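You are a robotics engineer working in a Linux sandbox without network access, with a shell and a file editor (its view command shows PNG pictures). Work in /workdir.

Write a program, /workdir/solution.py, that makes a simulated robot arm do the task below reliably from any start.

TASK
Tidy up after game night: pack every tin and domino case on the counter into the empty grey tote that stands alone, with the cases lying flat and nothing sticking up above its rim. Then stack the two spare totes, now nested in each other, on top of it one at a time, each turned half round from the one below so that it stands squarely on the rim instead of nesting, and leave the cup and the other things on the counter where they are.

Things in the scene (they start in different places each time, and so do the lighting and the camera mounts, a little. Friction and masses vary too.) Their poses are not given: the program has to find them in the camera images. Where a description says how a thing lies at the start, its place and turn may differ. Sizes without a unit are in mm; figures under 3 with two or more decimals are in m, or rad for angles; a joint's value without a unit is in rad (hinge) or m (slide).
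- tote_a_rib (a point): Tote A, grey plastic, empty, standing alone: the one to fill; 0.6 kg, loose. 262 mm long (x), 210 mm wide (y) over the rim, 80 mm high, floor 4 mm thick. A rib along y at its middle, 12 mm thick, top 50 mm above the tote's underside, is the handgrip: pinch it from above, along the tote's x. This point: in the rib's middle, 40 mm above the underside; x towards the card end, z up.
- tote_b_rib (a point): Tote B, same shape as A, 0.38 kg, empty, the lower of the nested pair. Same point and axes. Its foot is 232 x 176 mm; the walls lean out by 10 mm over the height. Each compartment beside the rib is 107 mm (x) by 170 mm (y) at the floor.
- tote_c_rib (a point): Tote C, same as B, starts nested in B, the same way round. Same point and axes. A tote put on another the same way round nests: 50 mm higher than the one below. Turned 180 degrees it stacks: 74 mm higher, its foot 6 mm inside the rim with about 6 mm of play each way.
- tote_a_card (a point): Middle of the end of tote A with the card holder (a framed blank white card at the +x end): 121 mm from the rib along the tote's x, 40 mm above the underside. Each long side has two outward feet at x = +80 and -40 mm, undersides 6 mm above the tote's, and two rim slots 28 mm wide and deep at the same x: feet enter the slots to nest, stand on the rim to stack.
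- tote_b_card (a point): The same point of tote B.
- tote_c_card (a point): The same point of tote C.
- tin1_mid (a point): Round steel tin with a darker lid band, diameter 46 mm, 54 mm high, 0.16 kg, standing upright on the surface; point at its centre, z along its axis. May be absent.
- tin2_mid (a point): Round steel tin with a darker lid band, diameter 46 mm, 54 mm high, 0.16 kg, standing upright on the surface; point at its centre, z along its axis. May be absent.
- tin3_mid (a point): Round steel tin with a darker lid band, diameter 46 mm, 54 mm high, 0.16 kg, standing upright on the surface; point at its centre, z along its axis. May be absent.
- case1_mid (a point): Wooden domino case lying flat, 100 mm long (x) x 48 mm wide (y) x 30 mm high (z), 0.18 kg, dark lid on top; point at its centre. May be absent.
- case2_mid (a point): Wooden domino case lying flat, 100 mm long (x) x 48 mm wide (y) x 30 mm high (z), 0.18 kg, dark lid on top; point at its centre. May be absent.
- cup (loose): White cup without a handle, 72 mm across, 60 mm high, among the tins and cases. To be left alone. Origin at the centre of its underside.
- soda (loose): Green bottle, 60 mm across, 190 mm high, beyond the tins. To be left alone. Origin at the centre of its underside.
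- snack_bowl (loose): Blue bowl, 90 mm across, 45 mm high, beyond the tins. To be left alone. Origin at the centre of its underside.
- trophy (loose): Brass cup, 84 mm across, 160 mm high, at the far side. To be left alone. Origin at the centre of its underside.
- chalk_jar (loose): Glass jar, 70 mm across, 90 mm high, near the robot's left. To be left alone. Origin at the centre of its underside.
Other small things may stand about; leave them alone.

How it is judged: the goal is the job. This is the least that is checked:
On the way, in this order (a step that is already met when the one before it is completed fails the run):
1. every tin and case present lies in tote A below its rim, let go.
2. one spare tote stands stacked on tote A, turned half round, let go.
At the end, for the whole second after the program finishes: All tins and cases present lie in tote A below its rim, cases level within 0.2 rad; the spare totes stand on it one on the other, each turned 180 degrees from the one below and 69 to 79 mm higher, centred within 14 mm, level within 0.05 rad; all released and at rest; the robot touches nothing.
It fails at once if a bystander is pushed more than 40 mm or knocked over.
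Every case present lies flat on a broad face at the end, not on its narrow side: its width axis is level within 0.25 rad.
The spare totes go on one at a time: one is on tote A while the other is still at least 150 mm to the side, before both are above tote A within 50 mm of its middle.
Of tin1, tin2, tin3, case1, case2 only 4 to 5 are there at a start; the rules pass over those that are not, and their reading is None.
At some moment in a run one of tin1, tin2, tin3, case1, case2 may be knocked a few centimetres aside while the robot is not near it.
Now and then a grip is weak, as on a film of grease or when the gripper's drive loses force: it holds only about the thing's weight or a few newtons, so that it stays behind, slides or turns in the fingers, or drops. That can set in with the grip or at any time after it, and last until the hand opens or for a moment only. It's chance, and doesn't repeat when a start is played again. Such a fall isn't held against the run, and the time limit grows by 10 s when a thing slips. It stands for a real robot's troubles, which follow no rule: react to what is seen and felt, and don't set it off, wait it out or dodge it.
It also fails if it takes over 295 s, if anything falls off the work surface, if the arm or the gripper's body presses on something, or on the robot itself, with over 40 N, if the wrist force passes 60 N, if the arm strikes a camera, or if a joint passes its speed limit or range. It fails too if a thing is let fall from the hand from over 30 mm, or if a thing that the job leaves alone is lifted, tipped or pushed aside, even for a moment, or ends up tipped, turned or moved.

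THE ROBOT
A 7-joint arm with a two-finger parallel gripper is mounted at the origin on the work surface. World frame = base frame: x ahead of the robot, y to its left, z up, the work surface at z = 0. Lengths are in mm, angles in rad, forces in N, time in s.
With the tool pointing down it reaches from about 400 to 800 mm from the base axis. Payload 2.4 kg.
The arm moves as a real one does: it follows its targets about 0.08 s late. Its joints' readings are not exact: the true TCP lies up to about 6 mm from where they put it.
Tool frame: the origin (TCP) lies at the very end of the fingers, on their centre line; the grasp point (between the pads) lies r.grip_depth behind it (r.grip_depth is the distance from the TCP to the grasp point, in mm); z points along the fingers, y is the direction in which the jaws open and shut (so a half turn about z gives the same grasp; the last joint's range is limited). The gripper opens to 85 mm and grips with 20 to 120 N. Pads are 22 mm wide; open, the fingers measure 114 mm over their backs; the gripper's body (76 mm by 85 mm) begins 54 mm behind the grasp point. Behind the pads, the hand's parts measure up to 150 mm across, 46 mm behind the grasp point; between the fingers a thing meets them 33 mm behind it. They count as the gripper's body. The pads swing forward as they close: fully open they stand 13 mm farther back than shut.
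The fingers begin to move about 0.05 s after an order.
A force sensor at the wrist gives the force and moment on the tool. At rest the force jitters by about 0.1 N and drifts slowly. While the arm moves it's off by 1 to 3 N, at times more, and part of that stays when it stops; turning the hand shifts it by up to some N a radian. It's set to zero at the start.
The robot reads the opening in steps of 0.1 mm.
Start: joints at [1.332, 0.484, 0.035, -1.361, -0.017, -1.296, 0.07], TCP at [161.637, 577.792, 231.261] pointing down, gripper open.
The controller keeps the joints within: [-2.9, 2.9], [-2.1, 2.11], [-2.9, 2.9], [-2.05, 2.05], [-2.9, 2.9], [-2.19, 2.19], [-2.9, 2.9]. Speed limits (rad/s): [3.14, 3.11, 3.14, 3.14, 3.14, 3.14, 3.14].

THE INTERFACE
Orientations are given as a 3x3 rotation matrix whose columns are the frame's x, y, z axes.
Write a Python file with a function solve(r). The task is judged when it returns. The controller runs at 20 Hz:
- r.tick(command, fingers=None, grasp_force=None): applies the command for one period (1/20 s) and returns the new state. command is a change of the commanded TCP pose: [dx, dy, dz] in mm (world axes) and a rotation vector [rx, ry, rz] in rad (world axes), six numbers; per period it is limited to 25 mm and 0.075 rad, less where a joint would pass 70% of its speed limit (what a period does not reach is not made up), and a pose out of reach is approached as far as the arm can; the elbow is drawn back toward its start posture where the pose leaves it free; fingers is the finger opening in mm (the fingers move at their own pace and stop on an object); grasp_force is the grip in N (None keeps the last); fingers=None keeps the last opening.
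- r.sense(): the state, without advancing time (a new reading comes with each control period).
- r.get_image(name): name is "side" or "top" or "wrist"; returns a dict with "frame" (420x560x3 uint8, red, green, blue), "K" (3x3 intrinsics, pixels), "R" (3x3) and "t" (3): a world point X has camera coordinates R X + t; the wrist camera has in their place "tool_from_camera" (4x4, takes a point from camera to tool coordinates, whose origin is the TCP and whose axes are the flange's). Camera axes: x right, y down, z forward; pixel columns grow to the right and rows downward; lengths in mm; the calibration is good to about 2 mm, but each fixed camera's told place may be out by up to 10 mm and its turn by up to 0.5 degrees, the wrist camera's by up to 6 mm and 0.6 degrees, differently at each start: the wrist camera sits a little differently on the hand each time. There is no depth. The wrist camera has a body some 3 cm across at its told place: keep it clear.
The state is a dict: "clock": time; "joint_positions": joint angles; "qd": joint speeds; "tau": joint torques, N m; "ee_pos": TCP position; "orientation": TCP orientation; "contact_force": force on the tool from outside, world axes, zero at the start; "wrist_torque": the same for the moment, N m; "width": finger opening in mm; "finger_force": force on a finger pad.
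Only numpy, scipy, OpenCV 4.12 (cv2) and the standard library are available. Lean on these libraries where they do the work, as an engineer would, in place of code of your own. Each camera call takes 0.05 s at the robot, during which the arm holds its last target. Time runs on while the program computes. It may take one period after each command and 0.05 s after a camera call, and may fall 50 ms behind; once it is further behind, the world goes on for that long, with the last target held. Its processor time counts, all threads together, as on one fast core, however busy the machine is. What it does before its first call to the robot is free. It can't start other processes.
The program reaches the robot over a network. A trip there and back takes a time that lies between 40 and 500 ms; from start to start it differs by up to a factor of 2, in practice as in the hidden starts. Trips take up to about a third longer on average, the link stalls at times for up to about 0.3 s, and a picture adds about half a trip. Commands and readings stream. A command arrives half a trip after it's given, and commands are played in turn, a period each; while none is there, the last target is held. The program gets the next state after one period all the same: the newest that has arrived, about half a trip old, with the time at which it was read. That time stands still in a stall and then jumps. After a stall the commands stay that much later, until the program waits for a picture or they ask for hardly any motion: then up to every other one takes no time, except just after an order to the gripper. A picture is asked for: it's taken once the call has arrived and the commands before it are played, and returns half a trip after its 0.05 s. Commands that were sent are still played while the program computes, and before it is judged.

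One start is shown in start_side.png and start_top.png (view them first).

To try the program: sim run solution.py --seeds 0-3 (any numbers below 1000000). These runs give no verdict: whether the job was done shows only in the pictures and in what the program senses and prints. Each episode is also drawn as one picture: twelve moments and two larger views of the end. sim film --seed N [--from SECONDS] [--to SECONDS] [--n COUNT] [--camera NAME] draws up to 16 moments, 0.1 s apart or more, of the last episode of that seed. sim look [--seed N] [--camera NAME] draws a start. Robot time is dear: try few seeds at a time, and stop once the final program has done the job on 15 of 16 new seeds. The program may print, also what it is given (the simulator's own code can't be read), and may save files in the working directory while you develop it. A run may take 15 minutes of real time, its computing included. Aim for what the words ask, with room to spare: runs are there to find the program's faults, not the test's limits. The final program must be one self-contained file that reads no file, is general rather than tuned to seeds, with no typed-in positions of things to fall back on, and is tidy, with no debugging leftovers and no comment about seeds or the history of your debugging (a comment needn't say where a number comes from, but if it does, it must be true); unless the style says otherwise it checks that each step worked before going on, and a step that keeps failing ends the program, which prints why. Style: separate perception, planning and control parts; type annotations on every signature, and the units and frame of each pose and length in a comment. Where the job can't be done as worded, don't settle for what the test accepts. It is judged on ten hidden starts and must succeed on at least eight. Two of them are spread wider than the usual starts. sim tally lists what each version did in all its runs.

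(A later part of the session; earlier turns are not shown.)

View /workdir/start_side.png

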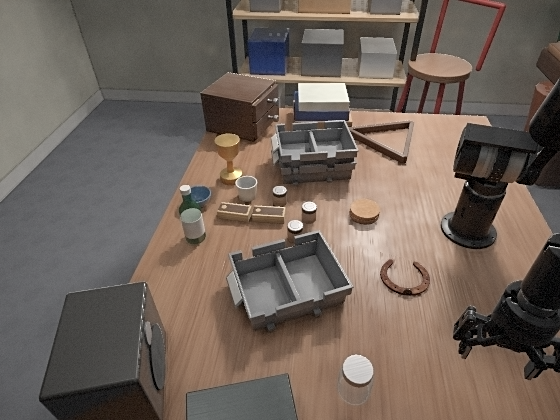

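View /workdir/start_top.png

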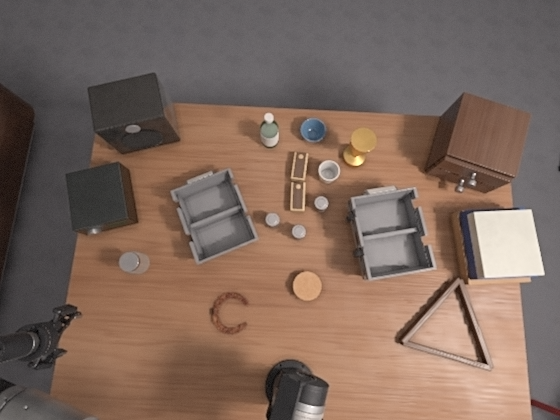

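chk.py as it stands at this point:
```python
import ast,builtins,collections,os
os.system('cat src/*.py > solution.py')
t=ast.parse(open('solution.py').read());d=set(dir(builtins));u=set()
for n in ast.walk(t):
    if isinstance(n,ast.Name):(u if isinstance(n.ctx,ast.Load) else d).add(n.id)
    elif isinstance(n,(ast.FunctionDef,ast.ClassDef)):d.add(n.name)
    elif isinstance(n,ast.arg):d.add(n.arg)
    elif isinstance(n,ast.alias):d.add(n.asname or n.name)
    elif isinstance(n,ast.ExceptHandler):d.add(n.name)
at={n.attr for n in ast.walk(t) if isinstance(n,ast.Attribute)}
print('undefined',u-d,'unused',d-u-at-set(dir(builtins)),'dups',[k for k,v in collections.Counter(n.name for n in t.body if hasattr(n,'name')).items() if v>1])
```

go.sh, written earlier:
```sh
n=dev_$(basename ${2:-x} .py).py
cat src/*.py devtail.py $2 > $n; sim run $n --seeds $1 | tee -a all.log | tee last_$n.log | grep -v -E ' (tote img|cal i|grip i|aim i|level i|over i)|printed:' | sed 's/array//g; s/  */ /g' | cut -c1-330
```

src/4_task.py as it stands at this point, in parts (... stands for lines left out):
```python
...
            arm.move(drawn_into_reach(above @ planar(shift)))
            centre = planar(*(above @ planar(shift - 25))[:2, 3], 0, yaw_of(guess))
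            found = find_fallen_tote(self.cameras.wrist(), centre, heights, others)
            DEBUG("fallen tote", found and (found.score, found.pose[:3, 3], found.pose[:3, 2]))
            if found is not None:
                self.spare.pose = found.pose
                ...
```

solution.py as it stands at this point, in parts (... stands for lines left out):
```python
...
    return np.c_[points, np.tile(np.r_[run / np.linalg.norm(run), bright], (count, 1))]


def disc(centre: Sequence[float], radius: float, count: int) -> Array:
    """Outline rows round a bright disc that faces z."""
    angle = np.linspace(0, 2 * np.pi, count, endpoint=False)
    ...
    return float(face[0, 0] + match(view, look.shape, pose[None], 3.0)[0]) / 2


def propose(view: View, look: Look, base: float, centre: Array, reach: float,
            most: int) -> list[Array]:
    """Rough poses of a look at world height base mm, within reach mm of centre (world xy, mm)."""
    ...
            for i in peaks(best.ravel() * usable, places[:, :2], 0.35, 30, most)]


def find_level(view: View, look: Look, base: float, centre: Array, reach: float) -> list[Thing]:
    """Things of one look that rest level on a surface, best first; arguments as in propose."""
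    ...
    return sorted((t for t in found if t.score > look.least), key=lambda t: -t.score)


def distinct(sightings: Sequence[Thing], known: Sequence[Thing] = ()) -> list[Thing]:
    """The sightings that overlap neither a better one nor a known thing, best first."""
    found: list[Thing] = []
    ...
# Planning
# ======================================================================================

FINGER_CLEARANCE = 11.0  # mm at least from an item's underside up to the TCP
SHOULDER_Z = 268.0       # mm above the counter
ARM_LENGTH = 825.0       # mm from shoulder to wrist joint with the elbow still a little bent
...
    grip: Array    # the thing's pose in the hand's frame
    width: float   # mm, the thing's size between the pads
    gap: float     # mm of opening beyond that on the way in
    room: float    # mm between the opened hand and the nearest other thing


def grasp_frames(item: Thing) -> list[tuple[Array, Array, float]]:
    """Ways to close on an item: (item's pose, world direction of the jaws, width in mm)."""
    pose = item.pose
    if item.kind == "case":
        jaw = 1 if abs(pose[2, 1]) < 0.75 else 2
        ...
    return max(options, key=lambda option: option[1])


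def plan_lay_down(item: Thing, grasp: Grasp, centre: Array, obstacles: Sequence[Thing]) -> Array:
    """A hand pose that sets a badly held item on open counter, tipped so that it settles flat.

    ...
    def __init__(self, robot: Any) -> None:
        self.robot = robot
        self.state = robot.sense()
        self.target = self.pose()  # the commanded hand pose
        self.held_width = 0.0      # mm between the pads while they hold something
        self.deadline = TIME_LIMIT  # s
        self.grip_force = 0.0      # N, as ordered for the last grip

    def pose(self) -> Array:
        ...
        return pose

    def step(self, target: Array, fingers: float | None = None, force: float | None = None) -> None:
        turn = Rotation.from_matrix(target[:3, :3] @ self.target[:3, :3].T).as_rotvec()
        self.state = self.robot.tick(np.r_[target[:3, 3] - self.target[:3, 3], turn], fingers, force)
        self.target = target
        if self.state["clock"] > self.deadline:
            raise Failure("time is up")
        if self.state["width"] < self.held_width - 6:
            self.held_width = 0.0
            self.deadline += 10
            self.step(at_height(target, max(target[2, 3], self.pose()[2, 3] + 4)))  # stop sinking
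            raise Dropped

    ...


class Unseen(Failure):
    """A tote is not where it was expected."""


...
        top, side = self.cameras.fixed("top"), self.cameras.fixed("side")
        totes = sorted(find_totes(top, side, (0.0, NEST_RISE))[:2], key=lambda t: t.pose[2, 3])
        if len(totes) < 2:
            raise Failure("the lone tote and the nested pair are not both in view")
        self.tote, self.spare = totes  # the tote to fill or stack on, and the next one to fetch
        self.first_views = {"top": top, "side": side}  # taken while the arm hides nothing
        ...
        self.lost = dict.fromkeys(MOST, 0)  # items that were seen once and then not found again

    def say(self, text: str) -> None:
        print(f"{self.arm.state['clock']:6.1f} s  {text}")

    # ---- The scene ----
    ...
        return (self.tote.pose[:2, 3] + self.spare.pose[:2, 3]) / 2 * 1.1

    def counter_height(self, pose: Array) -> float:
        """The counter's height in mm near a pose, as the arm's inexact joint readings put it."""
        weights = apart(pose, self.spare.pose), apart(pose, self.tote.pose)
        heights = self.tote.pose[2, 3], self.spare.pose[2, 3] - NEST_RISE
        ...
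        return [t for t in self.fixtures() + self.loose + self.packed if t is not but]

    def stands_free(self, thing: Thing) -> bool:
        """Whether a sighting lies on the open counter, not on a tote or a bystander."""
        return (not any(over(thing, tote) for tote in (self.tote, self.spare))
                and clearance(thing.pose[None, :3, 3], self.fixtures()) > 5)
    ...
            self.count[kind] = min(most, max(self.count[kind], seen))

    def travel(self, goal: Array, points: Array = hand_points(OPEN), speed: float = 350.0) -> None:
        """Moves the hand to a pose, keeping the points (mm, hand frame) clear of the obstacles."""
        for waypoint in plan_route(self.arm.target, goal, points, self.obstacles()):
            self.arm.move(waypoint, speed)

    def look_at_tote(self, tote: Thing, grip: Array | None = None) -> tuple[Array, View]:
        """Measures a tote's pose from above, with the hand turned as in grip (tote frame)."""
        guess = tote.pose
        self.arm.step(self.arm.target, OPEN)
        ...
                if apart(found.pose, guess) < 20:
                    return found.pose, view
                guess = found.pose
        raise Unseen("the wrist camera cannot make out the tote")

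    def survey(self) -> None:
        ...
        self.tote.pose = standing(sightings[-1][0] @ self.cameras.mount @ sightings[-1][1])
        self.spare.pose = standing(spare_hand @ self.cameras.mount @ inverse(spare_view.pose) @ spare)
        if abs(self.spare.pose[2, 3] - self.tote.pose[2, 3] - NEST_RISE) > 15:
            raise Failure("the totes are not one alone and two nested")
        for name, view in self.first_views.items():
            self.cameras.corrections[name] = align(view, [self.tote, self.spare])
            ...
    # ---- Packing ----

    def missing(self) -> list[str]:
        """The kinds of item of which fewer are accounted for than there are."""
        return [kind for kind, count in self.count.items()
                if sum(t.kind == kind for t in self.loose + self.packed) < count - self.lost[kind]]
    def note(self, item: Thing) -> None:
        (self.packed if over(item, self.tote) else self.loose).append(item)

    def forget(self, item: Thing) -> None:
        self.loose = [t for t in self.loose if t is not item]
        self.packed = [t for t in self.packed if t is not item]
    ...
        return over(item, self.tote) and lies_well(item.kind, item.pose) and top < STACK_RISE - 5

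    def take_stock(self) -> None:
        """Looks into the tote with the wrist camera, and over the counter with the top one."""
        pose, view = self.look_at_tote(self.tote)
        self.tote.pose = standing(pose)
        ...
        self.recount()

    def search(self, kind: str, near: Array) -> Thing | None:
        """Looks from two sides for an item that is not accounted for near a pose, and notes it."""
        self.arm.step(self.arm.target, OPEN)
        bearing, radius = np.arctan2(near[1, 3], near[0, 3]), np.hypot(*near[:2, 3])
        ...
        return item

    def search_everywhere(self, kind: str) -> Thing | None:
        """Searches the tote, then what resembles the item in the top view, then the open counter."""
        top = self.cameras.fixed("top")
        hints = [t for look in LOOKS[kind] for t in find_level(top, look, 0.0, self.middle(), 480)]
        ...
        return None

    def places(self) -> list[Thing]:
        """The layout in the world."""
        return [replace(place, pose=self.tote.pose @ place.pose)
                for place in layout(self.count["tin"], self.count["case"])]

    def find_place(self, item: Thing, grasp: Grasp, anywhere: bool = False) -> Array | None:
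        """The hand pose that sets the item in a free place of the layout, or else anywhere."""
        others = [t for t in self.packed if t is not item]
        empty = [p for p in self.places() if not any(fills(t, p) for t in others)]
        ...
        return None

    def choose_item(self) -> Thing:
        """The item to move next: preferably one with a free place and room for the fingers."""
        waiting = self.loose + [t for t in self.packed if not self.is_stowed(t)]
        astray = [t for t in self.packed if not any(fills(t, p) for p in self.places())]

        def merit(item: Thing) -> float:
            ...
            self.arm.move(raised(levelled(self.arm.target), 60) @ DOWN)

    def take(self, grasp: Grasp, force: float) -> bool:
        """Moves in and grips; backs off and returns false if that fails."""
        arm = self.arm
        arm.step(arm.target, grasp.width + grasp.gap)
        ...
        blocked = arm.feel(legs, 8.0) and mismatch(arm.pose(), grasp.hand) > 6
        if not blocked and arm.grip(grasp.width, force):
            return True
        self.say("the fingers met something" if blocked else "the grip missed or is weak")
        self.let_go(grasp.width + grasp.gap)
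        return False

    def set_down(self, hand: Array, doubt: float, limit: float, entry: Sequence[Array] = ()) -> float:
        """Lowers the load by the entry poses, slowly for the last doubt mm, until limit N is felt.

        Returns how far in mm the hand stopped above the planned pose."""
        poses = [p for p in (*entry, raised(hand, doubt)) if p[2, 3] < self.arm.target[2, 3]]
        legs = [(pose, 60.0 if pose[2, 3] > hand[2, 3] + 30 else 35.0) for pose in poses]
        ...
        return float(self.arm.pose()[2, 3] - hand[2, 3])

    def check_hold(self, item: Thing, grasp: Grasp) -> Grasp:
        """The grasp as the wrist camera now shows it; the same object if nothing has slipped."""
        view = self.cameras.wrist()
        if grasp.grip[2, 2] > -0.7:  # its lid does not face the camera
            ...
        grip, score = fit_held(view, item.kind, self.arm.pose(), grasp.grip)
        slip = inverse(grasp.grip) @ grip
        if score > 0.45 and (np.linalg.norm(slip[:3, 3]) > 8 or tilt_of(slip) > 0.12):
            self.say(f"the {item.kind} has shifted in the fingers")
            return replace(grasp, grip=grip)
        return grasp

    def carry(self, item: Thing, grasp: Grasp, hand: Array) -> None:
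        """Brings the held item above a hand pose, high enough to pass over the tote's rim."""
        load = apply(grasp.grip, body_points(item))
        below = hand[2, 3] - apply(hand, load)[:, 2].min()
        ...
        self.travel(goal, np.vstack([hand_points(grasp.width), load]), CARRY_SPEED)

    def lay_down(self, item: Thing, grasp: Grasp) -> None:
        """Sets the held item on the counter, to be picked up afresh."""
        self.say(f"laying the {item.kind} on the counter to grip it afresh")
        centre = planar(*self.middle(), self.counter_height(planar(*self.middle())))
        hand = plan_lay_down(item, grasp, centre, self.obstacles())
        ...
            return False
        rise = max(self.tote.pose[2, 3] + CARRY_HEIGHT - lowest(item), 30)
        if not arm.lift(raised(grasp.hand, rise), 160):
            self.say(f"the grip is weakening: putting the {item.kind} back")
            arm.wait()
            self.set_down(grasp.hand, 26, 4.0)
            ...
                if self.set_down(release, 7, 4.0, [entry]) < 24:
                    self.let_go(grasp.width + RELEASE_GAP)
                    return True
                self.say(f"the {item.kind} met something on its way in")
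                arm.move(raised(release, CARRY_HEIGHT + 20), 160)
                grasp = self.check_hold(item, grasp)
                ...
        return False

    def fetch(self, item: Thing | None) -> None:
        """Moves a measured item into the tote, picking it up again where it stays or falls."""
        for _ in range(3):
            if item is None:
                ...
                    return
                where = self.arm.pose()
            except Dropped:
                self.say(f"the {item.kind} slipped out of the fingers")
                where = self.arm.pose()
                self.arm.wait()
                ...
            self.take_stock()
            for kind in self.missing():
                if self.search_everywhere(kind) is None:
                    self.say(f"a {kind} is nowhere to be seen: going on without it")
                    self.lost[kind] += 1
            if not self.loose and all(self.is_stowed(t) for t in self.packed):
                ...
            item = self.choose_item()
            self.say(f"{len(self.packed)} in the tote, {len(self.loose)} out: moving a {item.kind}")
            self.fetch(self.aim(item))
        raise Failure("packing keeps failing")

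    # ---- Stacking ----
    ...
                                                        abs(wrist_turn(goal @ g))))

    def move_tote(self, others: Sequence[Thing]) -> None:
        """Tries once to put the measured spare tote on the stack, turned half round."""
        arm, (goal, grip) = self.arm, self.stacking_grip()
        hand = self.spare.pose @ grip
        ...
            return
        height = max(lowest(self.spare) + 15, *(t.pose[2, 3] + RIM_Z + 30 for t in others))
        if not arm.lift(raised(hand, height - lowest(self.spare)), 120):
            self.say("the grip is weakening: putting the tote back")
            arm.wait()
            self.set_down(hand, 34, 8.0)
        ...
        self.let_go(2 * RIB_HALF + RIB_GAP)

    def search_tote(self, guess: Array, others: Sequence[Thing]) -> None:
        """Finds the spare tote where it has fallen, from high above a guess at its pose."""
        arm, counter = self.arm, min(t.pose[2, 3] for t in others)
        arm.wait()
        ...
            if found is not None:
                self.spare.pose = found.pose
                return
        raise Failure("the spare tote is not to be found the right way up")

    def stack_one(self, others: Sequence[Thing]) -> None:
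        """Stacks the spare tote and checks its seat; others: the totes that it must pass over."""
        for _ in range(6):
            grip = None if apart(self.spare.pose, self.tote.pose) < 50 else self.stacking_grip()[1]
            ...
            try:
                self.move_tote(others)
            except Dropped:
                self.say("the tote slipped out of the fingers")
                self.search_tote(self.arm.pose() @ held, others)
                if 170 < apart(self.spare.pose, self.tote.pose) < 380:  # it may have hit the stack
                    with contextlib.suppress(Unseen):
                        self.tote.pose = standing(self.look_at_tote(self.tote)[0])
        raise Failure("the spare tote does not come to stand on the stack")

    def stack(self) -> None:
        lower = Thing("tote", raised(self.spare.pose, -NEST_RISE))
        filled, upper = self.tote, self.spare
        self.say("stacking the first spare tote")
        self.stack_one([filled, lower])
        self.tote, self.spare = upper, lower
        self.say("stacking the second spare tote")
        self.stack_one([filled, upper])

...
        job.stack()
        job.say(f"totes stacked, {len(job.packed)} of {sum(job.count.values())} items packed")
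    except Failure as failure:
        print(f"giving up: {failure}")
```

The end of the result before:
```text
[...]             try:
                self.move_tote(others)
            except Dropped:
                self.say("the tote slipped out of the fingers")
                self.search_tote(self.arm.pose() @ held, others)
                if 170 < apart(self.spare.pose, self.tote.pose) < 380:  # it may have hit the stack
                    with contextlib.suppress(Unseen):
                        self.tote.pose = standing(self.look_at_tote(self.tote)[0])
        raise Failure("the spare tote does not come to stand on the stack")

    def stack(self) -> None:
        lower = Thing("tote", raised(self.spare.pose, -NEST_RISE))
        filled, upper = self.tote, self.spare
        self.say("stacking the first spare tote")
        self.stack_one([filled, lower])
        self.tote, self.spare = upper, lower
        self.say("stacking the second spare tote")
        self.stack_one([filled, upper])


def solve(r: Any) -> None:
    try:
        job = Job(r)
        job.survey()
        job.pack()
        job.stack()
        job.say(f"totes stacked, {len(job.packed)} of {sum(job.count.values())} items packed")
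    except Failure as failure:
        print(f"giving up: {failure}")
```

```bash
cd /workdir; cat >> src/2_plan.py <<'E'
@dataclass
class Scene:
    """What is known to be where, and the choices that follow from it."""
    tote: Thing    # the tote to fill, later the top of the stack
    spare: Thing   # the next tote to fetch
    bystanders: list[Thing]
    loose: list[Thing] = field(default_factory=list)   # items on the counter
    packed: list[Thing] = field(default_factory=list)  # items in or on the tote
    count: dict[str, int] = field(default_factory=lambda: dict.fromkeys(MOST, 0))

    def middle(self) -> Array:
        """A level pose on the counter between the totes, where the items start."""
        pose = planar(*(self.tote.pose[:2, 3] + self.spare.pose[:2, 3]) / 2 * 1.1)
        return raised(pose, self.counter_height(pose))

    def counter_height(self, pose: Array) -> float:
        """The counter's height in mm near a pose, as the arm's inexact joint readings put it."""
        weights = apart(pose, self.spare.pose), apart(pose, self.tote.pose)
        heights = self.tote.pose[2, 3], self.spare.pose[2, 3] - NEST_RISE
        return float(np.average(heights, weights=weights))

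    def fixtures(self) -> list[Thing]:
        return [self.tote, self.spare, *self.bystanders]

    def obstacles(self, but: Thing | None = None) -> list[Thing]:
        return [t for t in self.fixtures() + self.loose + self.packed if t is not but]

    def stands_free(self, thing: Thing) -> bool:
        """Whether a sighting lies on the open counter, not on a tote or a bystander."""
        return (not any(over(thing, tote) for tote in (self.tote, self.spare))
                and clearance(thing.pose[None, :3, 3], self.fixtures()) > 5)

    def tally(self, kind: str) -> int:
        return sum(t.kind == kind for t in self.loose + self.packed)

    def missing(self) -> list[str]:
        """The kinds of item of which fewer are accounted for than there are."""
        return [kind for kind, count in self.count.items() if self.tally(kind) < count]

    def note(self, item: Thing) -> None:
        """Records a sighting if an item of its kind is missing, or if it is beyond doubt."""
        known = self.tally(item.kind)
        if known < self.count[item.kind] or (known < MOST[item.kind] and is_certain(item)):
            (self.packed if over(item, self.tote) else self.loose).append(item)
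            self.count[item.kind] = max(self.count[item.kind], known + 1)

    def forget(self, item: Thing) -> None:
        self.loose = [t for t in self.loose if t is not item]
        self.packed = [t for t in self.packed if t is not item]

    def is_stowed(self, item: Thing) -> bool:
        """Whether an item lies in the tote below the next tote's underside, and level if a case."""
        top = apply(inverse(self.tote.pose) @ item.pose, body_points(item))[:, 2].max()
        level = item.kind == "tin" or lies_well(item.kind, item.pose)
        return over(item, self.tote) and level and bool(top < STACK_RISE - 5)

    def waiting(self) -> list[Thing]:
        return self.loose + [t for t in self.packed if not self.is_stowed(t)]

    def places(self) -> list[Thing]:
        """The layout in the world."""
        return [replace(place, pose=self.tote.pose @ place.pose)
                for place in layout(self.count["tin"], self.count["case"])]

    def find_place(self, item: Thing, grasp: Grasp, anywhere: bool = False) -> Array | None:
        """The hand pose that sets the item in a free place of the layout, or else anywhere."""
        others = [t for t in self.packed if t is not item]
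        empty = [p for p in self.places() if not any(fills(t, p) for t in others)]
        # The fingers need the places beside a crosswise case while they lay it down.
        ready = [place.pose for place in empty if place.kind == item.kind and not any(
            p.kind == "case" and 0 < apart(p.pose, place.pose) < 70 for p in empty)]
        nudges = sorted(grid(span(9, 3), span(6, 6)), key=np.linalg.norm)  # mm
        obstacles = [self.tote, *others, *self.bystanders]
        for spots in ([place @ planar(*nudge) for nudge in nudges for place in ready],
                      [self.tote.pose @ spot for spot in floor_spots() if anywhere]):
            if spots:
                hand, room = plan_release(item, grasp, spots, obstacles)
                if room > 0:
                    return hand
        return None

    def choose_item(self, hand: Array) -> Thing:
        """The item to move next: preferably one with a free place and room for the fingers.

        Failing that, one in the tote that lies astray and so may be in the way."""
        waiting = self.waiting()
        astray = [t for t in self.packed if not any(fills(t, p) for p in self.places())]

        def merit(item: Thing) -> float:
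            grasp = plan_grasp(item, self.obstacles(item), hand)
            placed = self.find_place(item, grasp) is not None
            if item not in waiting:
                return min(grasp.room, 2) - 4 if placed and grasp.room > -1 else -np.inf
            return (min(grasp.room, 6) + 2 * (item.kind == "case") + 20 * (item in self.packed)
                    - 13 * (not placed) - 3 * (not grasp.is_plain()))

        return max(waiting + astray, key=merit)

    def stacking_grip(self) -> tuple[Array, Array]:
        """The spare tote's pose on the stack, and the hand pose (tote frame) that suits the wrist."""
        goal = levelled(self.tote.pose) @ planar(z=STACK_RISE, yaw=np.pi)
        return goal, min(rib_grips(), key=lambda g: max(abs(wrist_turn(self.spare.pose @ g)),
                                                        abs(wrist_turn(goal @ g))))


E
cat > src/4_task.py <<'E'
# ======================================================================================
# The job
# ======================================================================================

ITEM_FORCE, TOTE_FORCE = 20.0, 30.0  # N; low, so that a load that meets something gives way
VIEW_HEIGHT = 135.0   # mm from a tote's rim up to the TCP while the wrist camera looks at it
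HOVER = 105.0         # mm from a grasp back to where the wrist camera checks it
CARRY_HEIGHT = 100.0  # mm from the counter up to a carried item
CARRY_SPEED = 250.0   # mm/s


class Unseen(Failure):
    """A tote is not where it was expected."""


class Job:
    """Works through the task and checks each step."""

    def __init__(self, robot: Any) -> None:
        self.arm = Arm(robot)
        self.cameras = Cameras(robot, self.arm)
        top, side = self.cameras.fixed("top"), self.cameras.fixed("side")
        totes = sorted(find_totes(top, side, (0.0, NEST_RISE))[:2], key=lambda t: t.pose[2, 3])
        if len(totes) < 2:
            raise Failure("the lone tote and the nested pair are not both in view")
        self.first_views = {"top": top, "side": side}  # taken while the arm hides nothing
        self.scene = Scene(*totes, find_bystanders(top, side, 0.0))

    def say(self, text: str) -> None:
        print(f"{self.arm.state['clock']:6.1f} s  {text}")

    # ---- Moves shared by all steps ----

    def travel(self, goal: Array, points: Array = hand_points(OPEN), speed: float = 350.0) -> None:
        """Moves the hand to a pose, keeping the points (mm, hand frame) clear of the obstacles."""
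        for waypoint in plan_route(self.arm.target, goal, points, self.scene.obstacles()):
            self.arm.move(waypoint, speed)

    def take(self, grasp: Grasp, force: float) -> bool:
        """Moves in and grips; backs off and returns false if that fails."""
        arm, opening = self.arm, grasp.width + grasp.gap
        arm.step(arm.target, opening)
        self.travel(grasp.hand @ planar(z=-75), hand_points(opening))
        arm.settle()
        touched = arm.feel([(grasp.hand, 70.0 if grasp.room > 3 else 15.0)], 8.0)
        blocked = touched and mismatch(arm.pose(), grasp.hand) > 6
        if not blocked and arm.grip(grasp.width, force):
            return True
        self.say("the fingers met something" if blocked else "the grip missed or is weak")
        self.let_go(opening)
        return False

    def set_down(self, hand: Array, doubt: float, limit: float, entry: Sequence[Array] = ()) -> float:
        """Lowers the load by the entry poses, slowly for the last doubt mm, until limit N is felt.

        Returns how far in mm the hand stopped above the planned pose."""
        poses = [p for p in (*entry, raised(hand, doubt)) if p[2, 3] < self.arm.target[2, 3]]
        legs = [(pose, 60.0 if pose[2, 3] > hand[2, 3] + 30 else 35.0) for pose in poses]
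        self.arm.feel([*legs, (raised(hand, -3.5), 10.0)], limit)
        DEBUG("down", (self.arm.pose() - hand)[2, 3], self.arm.state["contact_force"])
        return float(self.arm.pose()[2, 3] - hand[2, 3])

    def let_go(self, width: float) -> None:
        """Opens the fingers to width mm and draws the hand back, then holds it upright."""
        self.arm.fingers(width)
        self.arm.move(self.arm.target @ planar(z=-90), 200)
        if tilt_of(self.arm.target) > 0.05:
            self.travel(raised(levelled(self.arm.target), 90) @ DOWN, hand_points(width))

    # ---- Looking ----

    def look_at_tote(self, tote: Thing, grip: Array | None = None) -> tuple[Array, View]:
        """Measures a tote's pose from above, with the hand turned as in grip (tote frame)."""
        guess = tote.pose
        self.arm.step(self.arm.target, OPEN)
        for _ in range(3):
            hands = [levelled(guess) @ at_height(g, RIM_Z + VIEW_HEIGHT)
                     for g in (rib_grips() if grip is None else [grip])]
            self.travel(drawn_into_reach(min(hands, key=lambda h: turn_cost(h, self.arm.target))))
            view = self.cameras.wrist()
            found = fit_tote(view, guess)
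            DEBUG("tote", found, view)
            if found.score > TOTE_SCORE:
                if apart(found.pose, guess) < 20:
                    return found.pose, view
                guess = found.pose
        raise Unseen("the wrist camera cannot make out the tote")

    def items_on_counter(self, view: View) -> list[Thing]:
        x, y, z = self.scene.middle()[:3, 3]
        return [t for t in find_items(view, z, (x, y), 330) if self.scene.stands_free(t)]

    def calibrate_wrist(self) -> None:
        """Calibrates the wrist camera by viewing the lone tote with the hand turned both ways."""
        cameras, tote, sightings = self.cameras, self.scene.tote, []
        for grip in sorted(rib_grips(), key=lambda g: turn_cost(tote.pose @ g, self.arm.target)):
            turn = wrist_turn(tote.pose @ grip)
            pose, view = self.look_at_tote(tote, planar(yaw=np.clip(turn, -2.6, 2.6) - turn) @ grip)
            sightings.append((self.arm.pose(), inverse(view.pose) @ pose))
        cameras.mount = calibrate(cameras.told, cameras.tips, sightings)
        tote.pose = standing(self.arm.pose() @ cameras.mount @ sightings[-1][1])

    def survey(self) -> None:
        """Measures both totes, calibrates the cameras on them, and maps the counter."""
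        scene = self.scene
        scene.spare.pose = standing(self.look_at_tote(scene.spare)[0])
        hands = [at_height(scene.middle() @ grip, 320) for grip in rib_grips()]
        self.travel(drawn_into_reach(min(hands, key=lambda h: turn_cost(h, self.arm.target))))
        overview = self.cameras.wrist()
        self.calibrate_wrist()
        if abs(scene.spare.pose[2, 3] - scene.tote.pose[2, 3] - NEST_RISE) > 15:
            raise Failure("the totes are not one alone and two nested")
        for name, view in self.first_views.items():
            self.cameras.corrections[name] = align(view, [scene.tote, scene.spare])
            view.pose = self.cameras.corrections[name] @ view.pose
        top, (x, y, z) = self.first_views["top"], scene.middle()[:3, 3]
        scene.bystanders = find_bystanders(top, self.first_views["side"], z)
        cups = [cup for cup in find_level(top, CUP, z, (x, y), 330) if scene.stands_free(cup)]
        scene.bystanders += cups[:1]
        for item in self.items_on_counter(top):
            scene.note(item)
        seen = self.items_on_counter(overview)
        for item in distinct(seen, scene.loose):
            if scene.tally(item.kind) < sum(t.kind == item.kind for t in seen):
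                scene.note(item)
        DEBUG("by", [(t.kind, round(t.score, 2), t.pose[:2, 3].round()) for t in scene.bystanders[2:]], scene.count, [(t.kind, round(t.score, 2)) for t in seen], [(t.kind, round(t.score, 2)) for t in scene.loose])

    def take_stock(self) -> None:
        """Looks into the tote with the wrist camera, and over the counter with the top one."""
        scene = self.scene
        pose, view = self.look_at_tote(scene.tote)
        scene.tote.pose = standing(pose)
        floor = scene.tote.pose[2, 3] + FLOOR_Z
        remembered, scene.packed, scene.loose = scene.packed + scene.loose, [], []
        inside = [replace(t, pose=check_level(view, t))
                  for t in find_items(view, floor, pose[:2, 3], 125) if over(t, scene.tote)]
        outside = self.items_on_counter(self.cameras.fixed("top"))
        for item in sorted(inside + outside, key=lambda t: -t.score):
            scene.note(item)
        for kind in scene.missing():  # lying another way up in the tote, or hidden from view
            others = find_level(view, LOOKS[kind][1], floor, pose[:2, 3], 125)
            others = [t for t in others if over(t, scene.tote)]
            others += [replace(t, score=0.0) for t in remembered if t.kind == kind]
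            for item in distinct(others, [scene.tote, *scene.loose, *scene.packed]):
                if kind in scene.missing():
                    scene.note(item)
        DEBUG("stock", [(t.kind, round(t.score, 2), (inverse(scene.tote.pose) @ t.pose)[:3, 3].round(), round(tilt_of(t.pose), 2)) for t in scene.packed], [(t.kind, round(t.score, 2), t.pose[:2, 3].round()) for t in scene.loose])

    def search(self, kind: str, near: Array) -> Thing | None:
        """Looks from two sides for an item that is not accounted for near a pose, and notes it."""
        scene, views = self.scene, []
        bearing, radius = np.arctan2(near[1, 3], near[0, 3]), np.hypot(*near[:2, 3])
        turn = np.clip(wrist_turn(self.arm.target), -2.2, 2.2)
        above = planar(yaw=bearing) @ planar(np.clip(radius, 470, 720), 0, 195, turn) @ DOWN
        for shift in (25, -45):  # mm along the hand's x
            self.travel(above @ planar(shift), hand_points(self.arm.state["width"]))
            self.arm.fingers(OPEN)
            views.insert(0, self.cameras.wrist())
        item = find_fallen(views, kind, scene.counter_height(near), near[:2, 3], scene.obstacles())
        if item is not None:
            if over(item, scene.tote):
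                item.pose = raised(item.pose, max(scene.tote.pose[2, 3] + FLOOR_Z - lowest(item), 0))
            scene.note(item)
        return item

    def search_everywhere(self, kind: str) -> None:
        """Searches the tote, then what resembles the item in the top view, then the open counter."""
        scene, top = self.scene, self.cameras.fixed("top")
        x, y, z = scene.middle()[:3, 3]
        hints = [t for look in LOOKS[kind] for t in find_level(top, look, z, (x, y), 480)]
        hints = distinct([t for t in hints if scene.stands_free(t)], scene.obstacles())
        for near in (scene.tote.pose, *(t.pose for t in hints[:2]), scene.middle(),
                     scene.tote.pose @ planar(y=70), scene.tote.pose @ planar(y=-70)):
            if self.search(kind, near) is not None:
                return
        raise Failure(f"a {kind} is nowhere to be seen")

    def search_tote(self, guess: Array, others: Sequence[Thing]) -> None:
        """Finds the spare tote where it has fallen, from high above a guess at its pose."""
        arm, stack = self.arm, self.scene.tote.pose[2, 3]
        arm.wait()
        height = max(arm.target[2, 3], stack + 300)
        arm.move(drawn_into_reach(at_height(arm.target, height)), 200)
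        arm.fingers(OPEN)
        above = min((at_height(levelled(guess) @ grip, height) for grip in rib_grips()),
                    key=lambda hand: turn_cost(hand, arm.target))
        heights = np.arange(min(t.pose[2, 3] for t in others) + 10, stack + 100, 35)
        for shift in (25, 85, -45):  # mm along the hand's x
            arm.move(drawn_into_reach(above @ planar(shift)))
            centre = planar(*(above @ planar(shift - 25))[:2, 3], 0, yaw_of(guess))
            found = find_fallen_tote(self.cameras.wrist(), centre, heights, others)
            DEBUG("fallen tote", found and (found.score, found.pose[:3, 3], found.pose[:3, 2]))
            if found is not None:
                self.scene.spare.pose = found.pose
                return
        raise Failure("the spare tote is not to be found the right way up")

    def aim(self, item: Thing) -> Thing | None:
        """Hovers over an item and measures it and its neighbours; None if it is not there."""
        if tilt_of(item.pose) < 0.01:
            neighbours = self.scene.obstacles(item)
            grasp = plan_grasp(item, neighbours, self.arm.target)
            self.arm.step(self.arm.target, grasp.width + grasp.gap)
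            self.travel(grasp.hand @ planar(z=-HOVER), hand_points(grasp.width + grasp.gap))
            view, centre = self.cameras.wrist(), item.pose[:2, 3]
            seen = find_items(view, lowest(item), centre, 100)
            seen += find_level(view, CUP, lowest(item), centre, 100)
            seen = [t for t in seen if is_certain(t)]
            DEBUG("aim", item.pose[:3, 3], [(t.kind, round(t.score, 2), t.pose[:3, 3]) for t in seen])
            for other, fresh in itertools.product(neighbours, list(seen)):
                if other.kind == fresh.kind and apart(other.pose, fresh.pose) < 28 and fresh in seen:
                    other.pose = at_height(fresh.pose, other.pose[2, 3])
                    seen.remove(fresh)
            same = [t for t in seen if t.kind == item.kind and apart(t.pose, item.pose) < 85]
            if same:
                nearest = min(same, key=lambda t: apart(t.pose, item.pose))
                item.pose = nearest.pose
                self.scene.follow_moved([t for t in seen if t is not nearest], item)
                return item
        self.scene.forget(item)
        return self.search(item.kind, item.pose)

    def check_hold(self, item: Thing, grasp: Grasp) -> Grasp:
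        """The grasp as the wrist camera now shows it; the same object if nothing has slipped."""
        view = self.cameras.wrist()
        if grasp.grip[2, 2] > -0.7:  # its lid does not face the camera
            return grasp
        grip, score = fit_held(view, item.kind, self.arm.pose(), grasp.grip)
        slip = inverse(grasp.grip) @ grip
        DEBUG("held", score, (grip - grasp.grip)[:3, 3], tilt_of(slip), self.arm.state["finger_force"])
        if score > 0.45 and (np.linalg.norm(slip[:3, 3]) > 7 or tilt_of(slip) > 0.1):
            self.say(f"the {item.kind} has shifted in the fingers")
            return replace(grasp, grip=grip)
        return grasp

    # ---- Packing ----

    def carry(self, item: Thing, grasp: Grasp, hand: Array) -> None:
        """Brings the held item above a hand pose, high enough to pass over the tote's rim."""
        load = apply(grasp.grip, body_points(item))
        below = hand[2, 3] - apply(hand, load)[:, 2].min()
        goal = at_height(hand, self.scene.tote.pose[2, 3] + CARRY_HEIGHT + below)
        self.travel(goal, np.vstack([hand_points(grasp.width), load]), CARRY_SPEED)

    def lay_down(self, item: Thing, grasp: Grasp) -> None:
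        """Sets the held item on the counter, to be picked up afresh."""
        self.say(f"laying the {item.kind} on the counter to grip it afresh")
        hand = plan_lay_down(item, grasp, self.scene.middle(), self.scene.obstacles())
        self.carry(item, grasp, hand)
        self.arm.settle()
        self.set_down(hand, 15, 4.0)
        self.let_go(grasp.width + 24)

    def pick_up(self, item: Thing) -> Grasp | None:
        """Grips a measured item and lifts it; None, with the item left there, if the grip is poor."""
        grasp = plan_grasp(item, self.scene.obstacles(item), self.arm.target)
        DEBUG("grasp", item.kind, grasp.room, grasp.gap, wrist_turn(grasp.hand), tilt_of(grasp.hand), grasp.grip[0, 3])
        taken = self.take(grasp, ITEM_FORCE)
        self.scene.forget(item)
        if not taken:
            return None
        rise = max(self.scene.tote.pose[2, 3] + CARRY_HEIGHT - lowest(item), 30)
        if self.arm.lift(raised(grasp.hand, rise), 160):
            return self.check_hold(item, grasp)
        self.say(f"the grip is weakening: putting the {item.kind} back")
        self.arm.wait()
        self.set_down(grasp.hand, 26, 4.0)
        self.let_go(grasp.width + grasp.gap)
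        return None

    def line_up(self, item: Thing, grasp: Grasp) -> tuple[Grasp, Array | None]:
        """Carries the held item to above its place, planning anew whenever it shifts.

        Returns the grasp as it is then, and the hand pose for the release if there is one."""
        for _ in range(3):
            release = self.scene.find_place(item, grasp, anywhere=grasp.is_plain())
            attitude = levelling(item.kind, grasp.grip) @ grasp.grip
            if release is None or not lies_well(item.kind, attitude):
                break
            self.carry(item, grasp, plan_entry(release, self.scene.tote))
            planned, grasp = grasp, self.check_hold(item, grasp)
            if grasp is planned:
                return grasp, release
        return grasp, None

    def fetch(self, item: Thing | None) -> None:
        """Moves a measured item into the tote, picking it up again where it stays or falls."""
        arm, scene = self.arm, self.scene
        for _ in range(3):
            if item is None:
                return
            release = None
            try:
                grasp = self.pick_up(item)
                if grasp is not None:
                    grasp, release = self.line_up(item, grasp)
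                    if release is not None:
                        if self.set_down(release, 7, 4.0, [plan_entry(release, scene.tote)]) < 24:
                            self.let_go(grasp.width + RELEASE_GAP)
                            return
                        self.say(f"the {item.kind} met something on its way in")
                        arm.move(raised(release, CARRY_HEIGHT + 20), 160)
                        grasp = self.check_hold(item, grasp)
                    self.lay_down(item, grasp)
                where = arm.pose()
            except Dropped:
                self.say(f"the {item.kind} slipped out of the fingers")
                where = arm.pose()
                arm.wait()
                arm.move(at_height(arm.target, max(where[2, 3], 150)), 200)
            if apart(where, scene.tote.pose) < 120:
                return  # the next look into the tote shows how it lies
            item = self.search(item.kind, where)
            if release is not None or item in scene.packed:
                return  # things in the tote may have moved

    def pack(self) -> None:
        scene = self.scene
        for _ in range(16):
            self.take_stock()
            while scene.missing():
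                self.search_everywhere(scene.missing()[0])
            if not scene.waiting():
                return
            item = scene.choose_item(self.arm.target)
            self.say(f"{len(scene.packed)} in the tote, {len(scene.loose)} out: moving a {item.kind}")
            self.fetch(self.aim(item))
        raise Failure("packing keeps failing")

    # ---- Stacking ----

    def move_tote(self, others: Sequence[Thing]) -> None:
        """Tries once to put the measured spare tote on the stack, turned half round."""
        arm, spare, (goal, grip) = self.arm, self.scene.spare, self.scene.stacking_grip()
        hand = spare.pose @ grip
        if not self.take(Grasp(hand, inverse(grip), 2 * RIB_HALF, RIB_GAP, np.inf), TOTE_FORCE):
            return
        height = max(lowest(spare) + 15, *(t.pose[2, 3] + RIM_Z + 30 for t in others))
        if arm.lift(raised(hand, height - lowest(spare)), 120):
            load, above = apply(inverse(grip), body_points(spare)), at_height(goal, height) @ grip
            for waypoint in plan_tote_route(arm.target, above, load, self.scene.bystanders):
                arm.move(waypoint, CARRY_SPEED)
            arm.settle()
            self.set_down(goal @ grip, 34, 9.0)
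            spare.pose = goal
        else:
            self.say("the grip is weakening: putting the tote back")
            arm.wait()
            self.set_down(hand, 34, 8.0)
        self.let_go(2 * RIB_HALF + RIB_GAP)

    def stack_one(self, others: Sequence[Thing]) -> None:
        """Stacks the spare tote and checks its seat; others: the totes that it must pass over."""
        tote, spare = self.scene.tote, self.scene.spare
        for _ in range(8):
            grip = None if apart(spare.pose, tote.pose) < 50 else self.scene.stacking_grip()[1]
            try:
                pose, _ = self.look_at_tote(spare, grip)
            except Unseen:
                self.search_tote(spare.pose, others)
                continue
            spare.pose = standing(pose)
            if is_stacked(pose, tote.pose):
                self.say(f"it stands {spare.pose[2, 3] - tote.pose[2, 3]:.1f} mm above the tote below, "
                         f"{apart(spare.pose, tote.pose):.1f} mm off centre")
                return
            held = inverse(self.scene.stacking_grip()[1])  # the tote in the hand's frame
            try:
                self.move_tote(others)
            except Dropped:
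                self.say("the tote slipped out of the fingers")
                self.search_tote(self.arm.pose() @ held, others)
                if 170 < apart(spare.pose, tote.pose) < 380:  # it may have hit the stack
                    with contextlib.suppress(Unseen):
                        tote.pose = standing(self.look_at_tote(tote)[0])
        raise Failure("the spare tote does not come to stand on the stack")

    def stack(self) -> None:
        filled, upper = self.scene.tote, self.scene.spare
        lower = Thing("tote", raised(upper.pose, -NEST_RISE))
        self.say("stacking the first spare tote")
        self.stack_one([filled, lower])
        self.scene.tote, self.scene.spare = upper, lower
        self.say("stacking the second spare tote")
        self.stack_one([filled, upper])


def solve(r: Any) -> None:
    try:
        job = Job(r)
        job.survey()
        job.pack()
        job.stack()
        job.say(f"done: {len(job.scene.packed)} items packed and both spare totes stacked")
    except Failure as failure:
        print(f"giving up: {failure}")
E
python3 - <<'E'
def rep(s,a,b):
    assert a in s,a
    return s.replace(a,b,1)
s=open('src/2_plan.py').read()
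s=rep(s,"FINGER_CLEARANCE = ",'MOST = {"tin": 3, "case": 2}  # how many items there can be\nFINGER_CLEARANCE = ')
s=rep(s,"nearest other thing\n",'''nearest other thing

    def is_plain(self) -> bool:
        """Whether the thing is held squarely and at its middle."""
        return bool(abs(self.grip[2, :3]).max() > 0.995 and abs(self.grip[0, 3]) < 8)
''')
s=rep(s,"def plan_lay_down",'''def plan_entry(release: Array, tote: Thing) -> Array:
    """A hand pose on the way in: a little away from the rib, since the walls lean outwards."""
    side = np.sign((inverse(tote.pose) @ release)[0, 3])
    return planar(*(2.5 * side * tote.pose[:2, 0]), 42) @ release


def plan_lay_down''')
s=rep(s,"    def forget(",'''    def follow_moved(self, sightings: Sequence[Thing], but: Thing) -> None:
        """Takes each unexplained sighting for the nearest loose item of its kind, knocked aside."""
        for fresh in filter(self.stands_free, sightings):
            alike = [t for t in self.loose if t.kind == fresh.kind and t is not but]
            if alike:
                min(alike, key=lambda t: apart(t.pose, fresh.pose)).pose = fresh.pose

    def forget(''')
open('src/2_plan.py','w').write(s)
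s=open('src/1_percep.py').read()
s=rep(s,"def distinct",'''def is_certain(sighting: Thing) -> bool:
    return sighting.score > (0.86 if sighting.kind == "tin" else 0.76)


def distinct''').replace("centre: Array","centre: Sequence[float]")
open('src/1_percep.py','w').write(s)
s=open('src/3_control.py').read()
s=rep(s,"0.05      # s","0.05       # s");s=rep(s,"1.25  #","1.25   #");s=rep(s,"0.4         #","0.4          #")
s=rep(s,"  # the commanded","   # the commanded");s=rep(s,"held_width = 0.0      #","held_width = 0.0       #");s=rep(s,"grip_force = 0.0      #","grip_force = 0.0       #")
s=rep(s,"self.deadline += 10\n","self.deadline += 10  # the time limit grows with a slip\n")
s=rep(s,"-> None:\n        turn = Rot",'-> None:\n        """Commands a hand pose for one period, and if given an opening (mm) and a grip (N)."""\n        turn = Rot')
open('src/3_control.py','w').write(s)
E
python3 chk.py; cat src/*.py | grep -v 'DEBUG(' > solution.py; awk 'length>104{print FILENAME": "$0}' solution.py; sh go.sh 20-21 | grep -v -E ' (held|stock) '
```

```text
undefined {'DEBUG'} unused {None, '__init__', 'solve', 'annotations', '_'} dups []
solution.py:         return np.sqrt(cv2.morphologyEx(image, cv2.MORPH_TOPHAT, kernel) + 20) if self is CASE else image
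solution.py:             poses = around(planar(*places[votes.argmax()]), grid(span(24, 1.5), span(24, 1.5), [0]), [0])
solution.py: def find_level(view: View, look: Look, base: float, centre: Sequence[float], reach: float) -> list[Thing]:
seed 20: ran (126.35 s, 5.58 s of it while the program computed)
 peaks (forces smoothed over 0.04 s; joint_speed as a share of its limit): {'wrist_N': 20.5, 'joint_speed': 0.37}
 12.4 by i6 [('bystander', 0.0, ([816., 162.])), ('bystander', 0.0, ([ 784., -175.])), ('bystander', 0.0, ([798., -16.])), ('cup', 0.94, ([747., 94.]))] {'tin': 3, 'case': 1} [('tin', 1.0), ('tin', 1.0), ('tin', 1.0), ('case', 0.94)] [('tin', 0.98), ('tin', 0.98), ('tin', 0.98), ('case', 0.91)]
 14.6 s 0 in the tote, 4 out: moving a case
 17.6 grasp i9 case 15.59 14.0 0.165 0.0 0.0
 29.0 down i11 0.297 [-2.61 -0.86 7.55]
 31.8 s 1 in the tote, 3 out: moving a tin
 34.5 grasp i14 tin 75.691 14.0 0.984 0.0 0.0
 45.7 down i16 -0.612 [-4.74 -1.12 21.48]
 48.5 s 2 in the tote, 2 out: moving a tin
 51.4 grasp i19 tin 18.4 14.0 0.522 0.0 0.0
 62.6 down i21 0.053 [-1.43 -0.61 2.04]
 65.4 s 3 in the tote, 1 out: moving a tin
 68.4 grasp i24 tin 69.617 14.0 1.05 0.0 0.0
 79.3 down i26 0.504 [-1.82 -0.11 8.3 ]
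 82.0 s stacking the first spare tote
 99.1 down i29 -2.799 [-0.02 0.56 2.44]
 101.8 s it stands 73.8 mm above the tote below, 1.5 mm off centre
 101.8 s stacking the second spare tote
 121.9 down i31 -0.458 [-5.73 -1.73 17.23]
 124.9 s it stands 74.0 mm above the tote below, 1.6 mm off centre
 124.9 s done: 4 items packed and both spare totes stacked
 KEY 40080
seed 21: ran (146.94 s, 6.67 s of it while the program computed)
 peaks (forces smoothed over 0.04 s; joint_speed as a share of its limit): {'wrist_N': 23.22, 'joint_speed': 0.38}
 12.2 by i6 [('bystander', 0.0, ([781., 152.])), ('bystander', 0.0, ([ 770., -172.])), ('bystander', 0.0, ([850., -12.])), ('cup', 0.95, ([461., 25.]))] {'tin': 3, 'case': 1} [('tin', 1.0), ('tin', 0.99), ('tin', 0.98), ('case', 0.86)] [('tin', 0.98), ('tin', 0.97), ('tin', 0.97), ('case', 0.86)]
 14.8 s 0 in the tote, 4 out: moving a case
 19.8 grasp i9 case 20.049 14.0 2.902 0.0 0.0
 32.7 down i11 1.995 [-2.19 2.49 11.52]
 35.6 s 1 in the tote, 3 out: moving a tin
 38.9 grasp i14 tin 55.481 14.0 1.662 0.0 0.0
 50.0 down i16 1.593 [-2.26 1.99 12.48]
 52.8 s 2 in the tote, 2 out: moving a tin
 55.9 grasp i19 tin 39.164 14.0 1.769 0.0 0.0
 67.0 down i21 -0.047 [-2.08 1.79 12.6 ]
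 69.8 s 3 in the tote, 1 out: moving a tin
 72.6 grasp i24 tin 27.175 14.0 1.75 0.0 0.0
 83.8 down i26 0.407 [-1.78 1.68 11.18]
 86.7 s stacking the first spare tote
 105.6 down i29 -0.61 [-4.01 2.84 15.33]
 108.5 s it stands 73.9 mm above the tote below, 1.8 mm off centre
 108.5 s stacking the second spare tote
 117.9 s the tote slipped out of the fingers
 122.6 fallen tote i32 (0.8205776810646057, ([489.48, 339.26, -8.02]), ([0. , 0.01, 1. ]))
 142.2 down i33 -0.677 [-5.86 3.84 22.24]
 145.4 s it stands 73.9 mm above the tote below, 2.4 mm off centre
 145.4 s done: 4 items packed and both spare totes stacked
 KEY 155456
seed 20 drawn, picture: /workdir/pics/film_46_20.png
seed 21 drawn, picture: /workdir/pics/film_46_21.png
2 run
```

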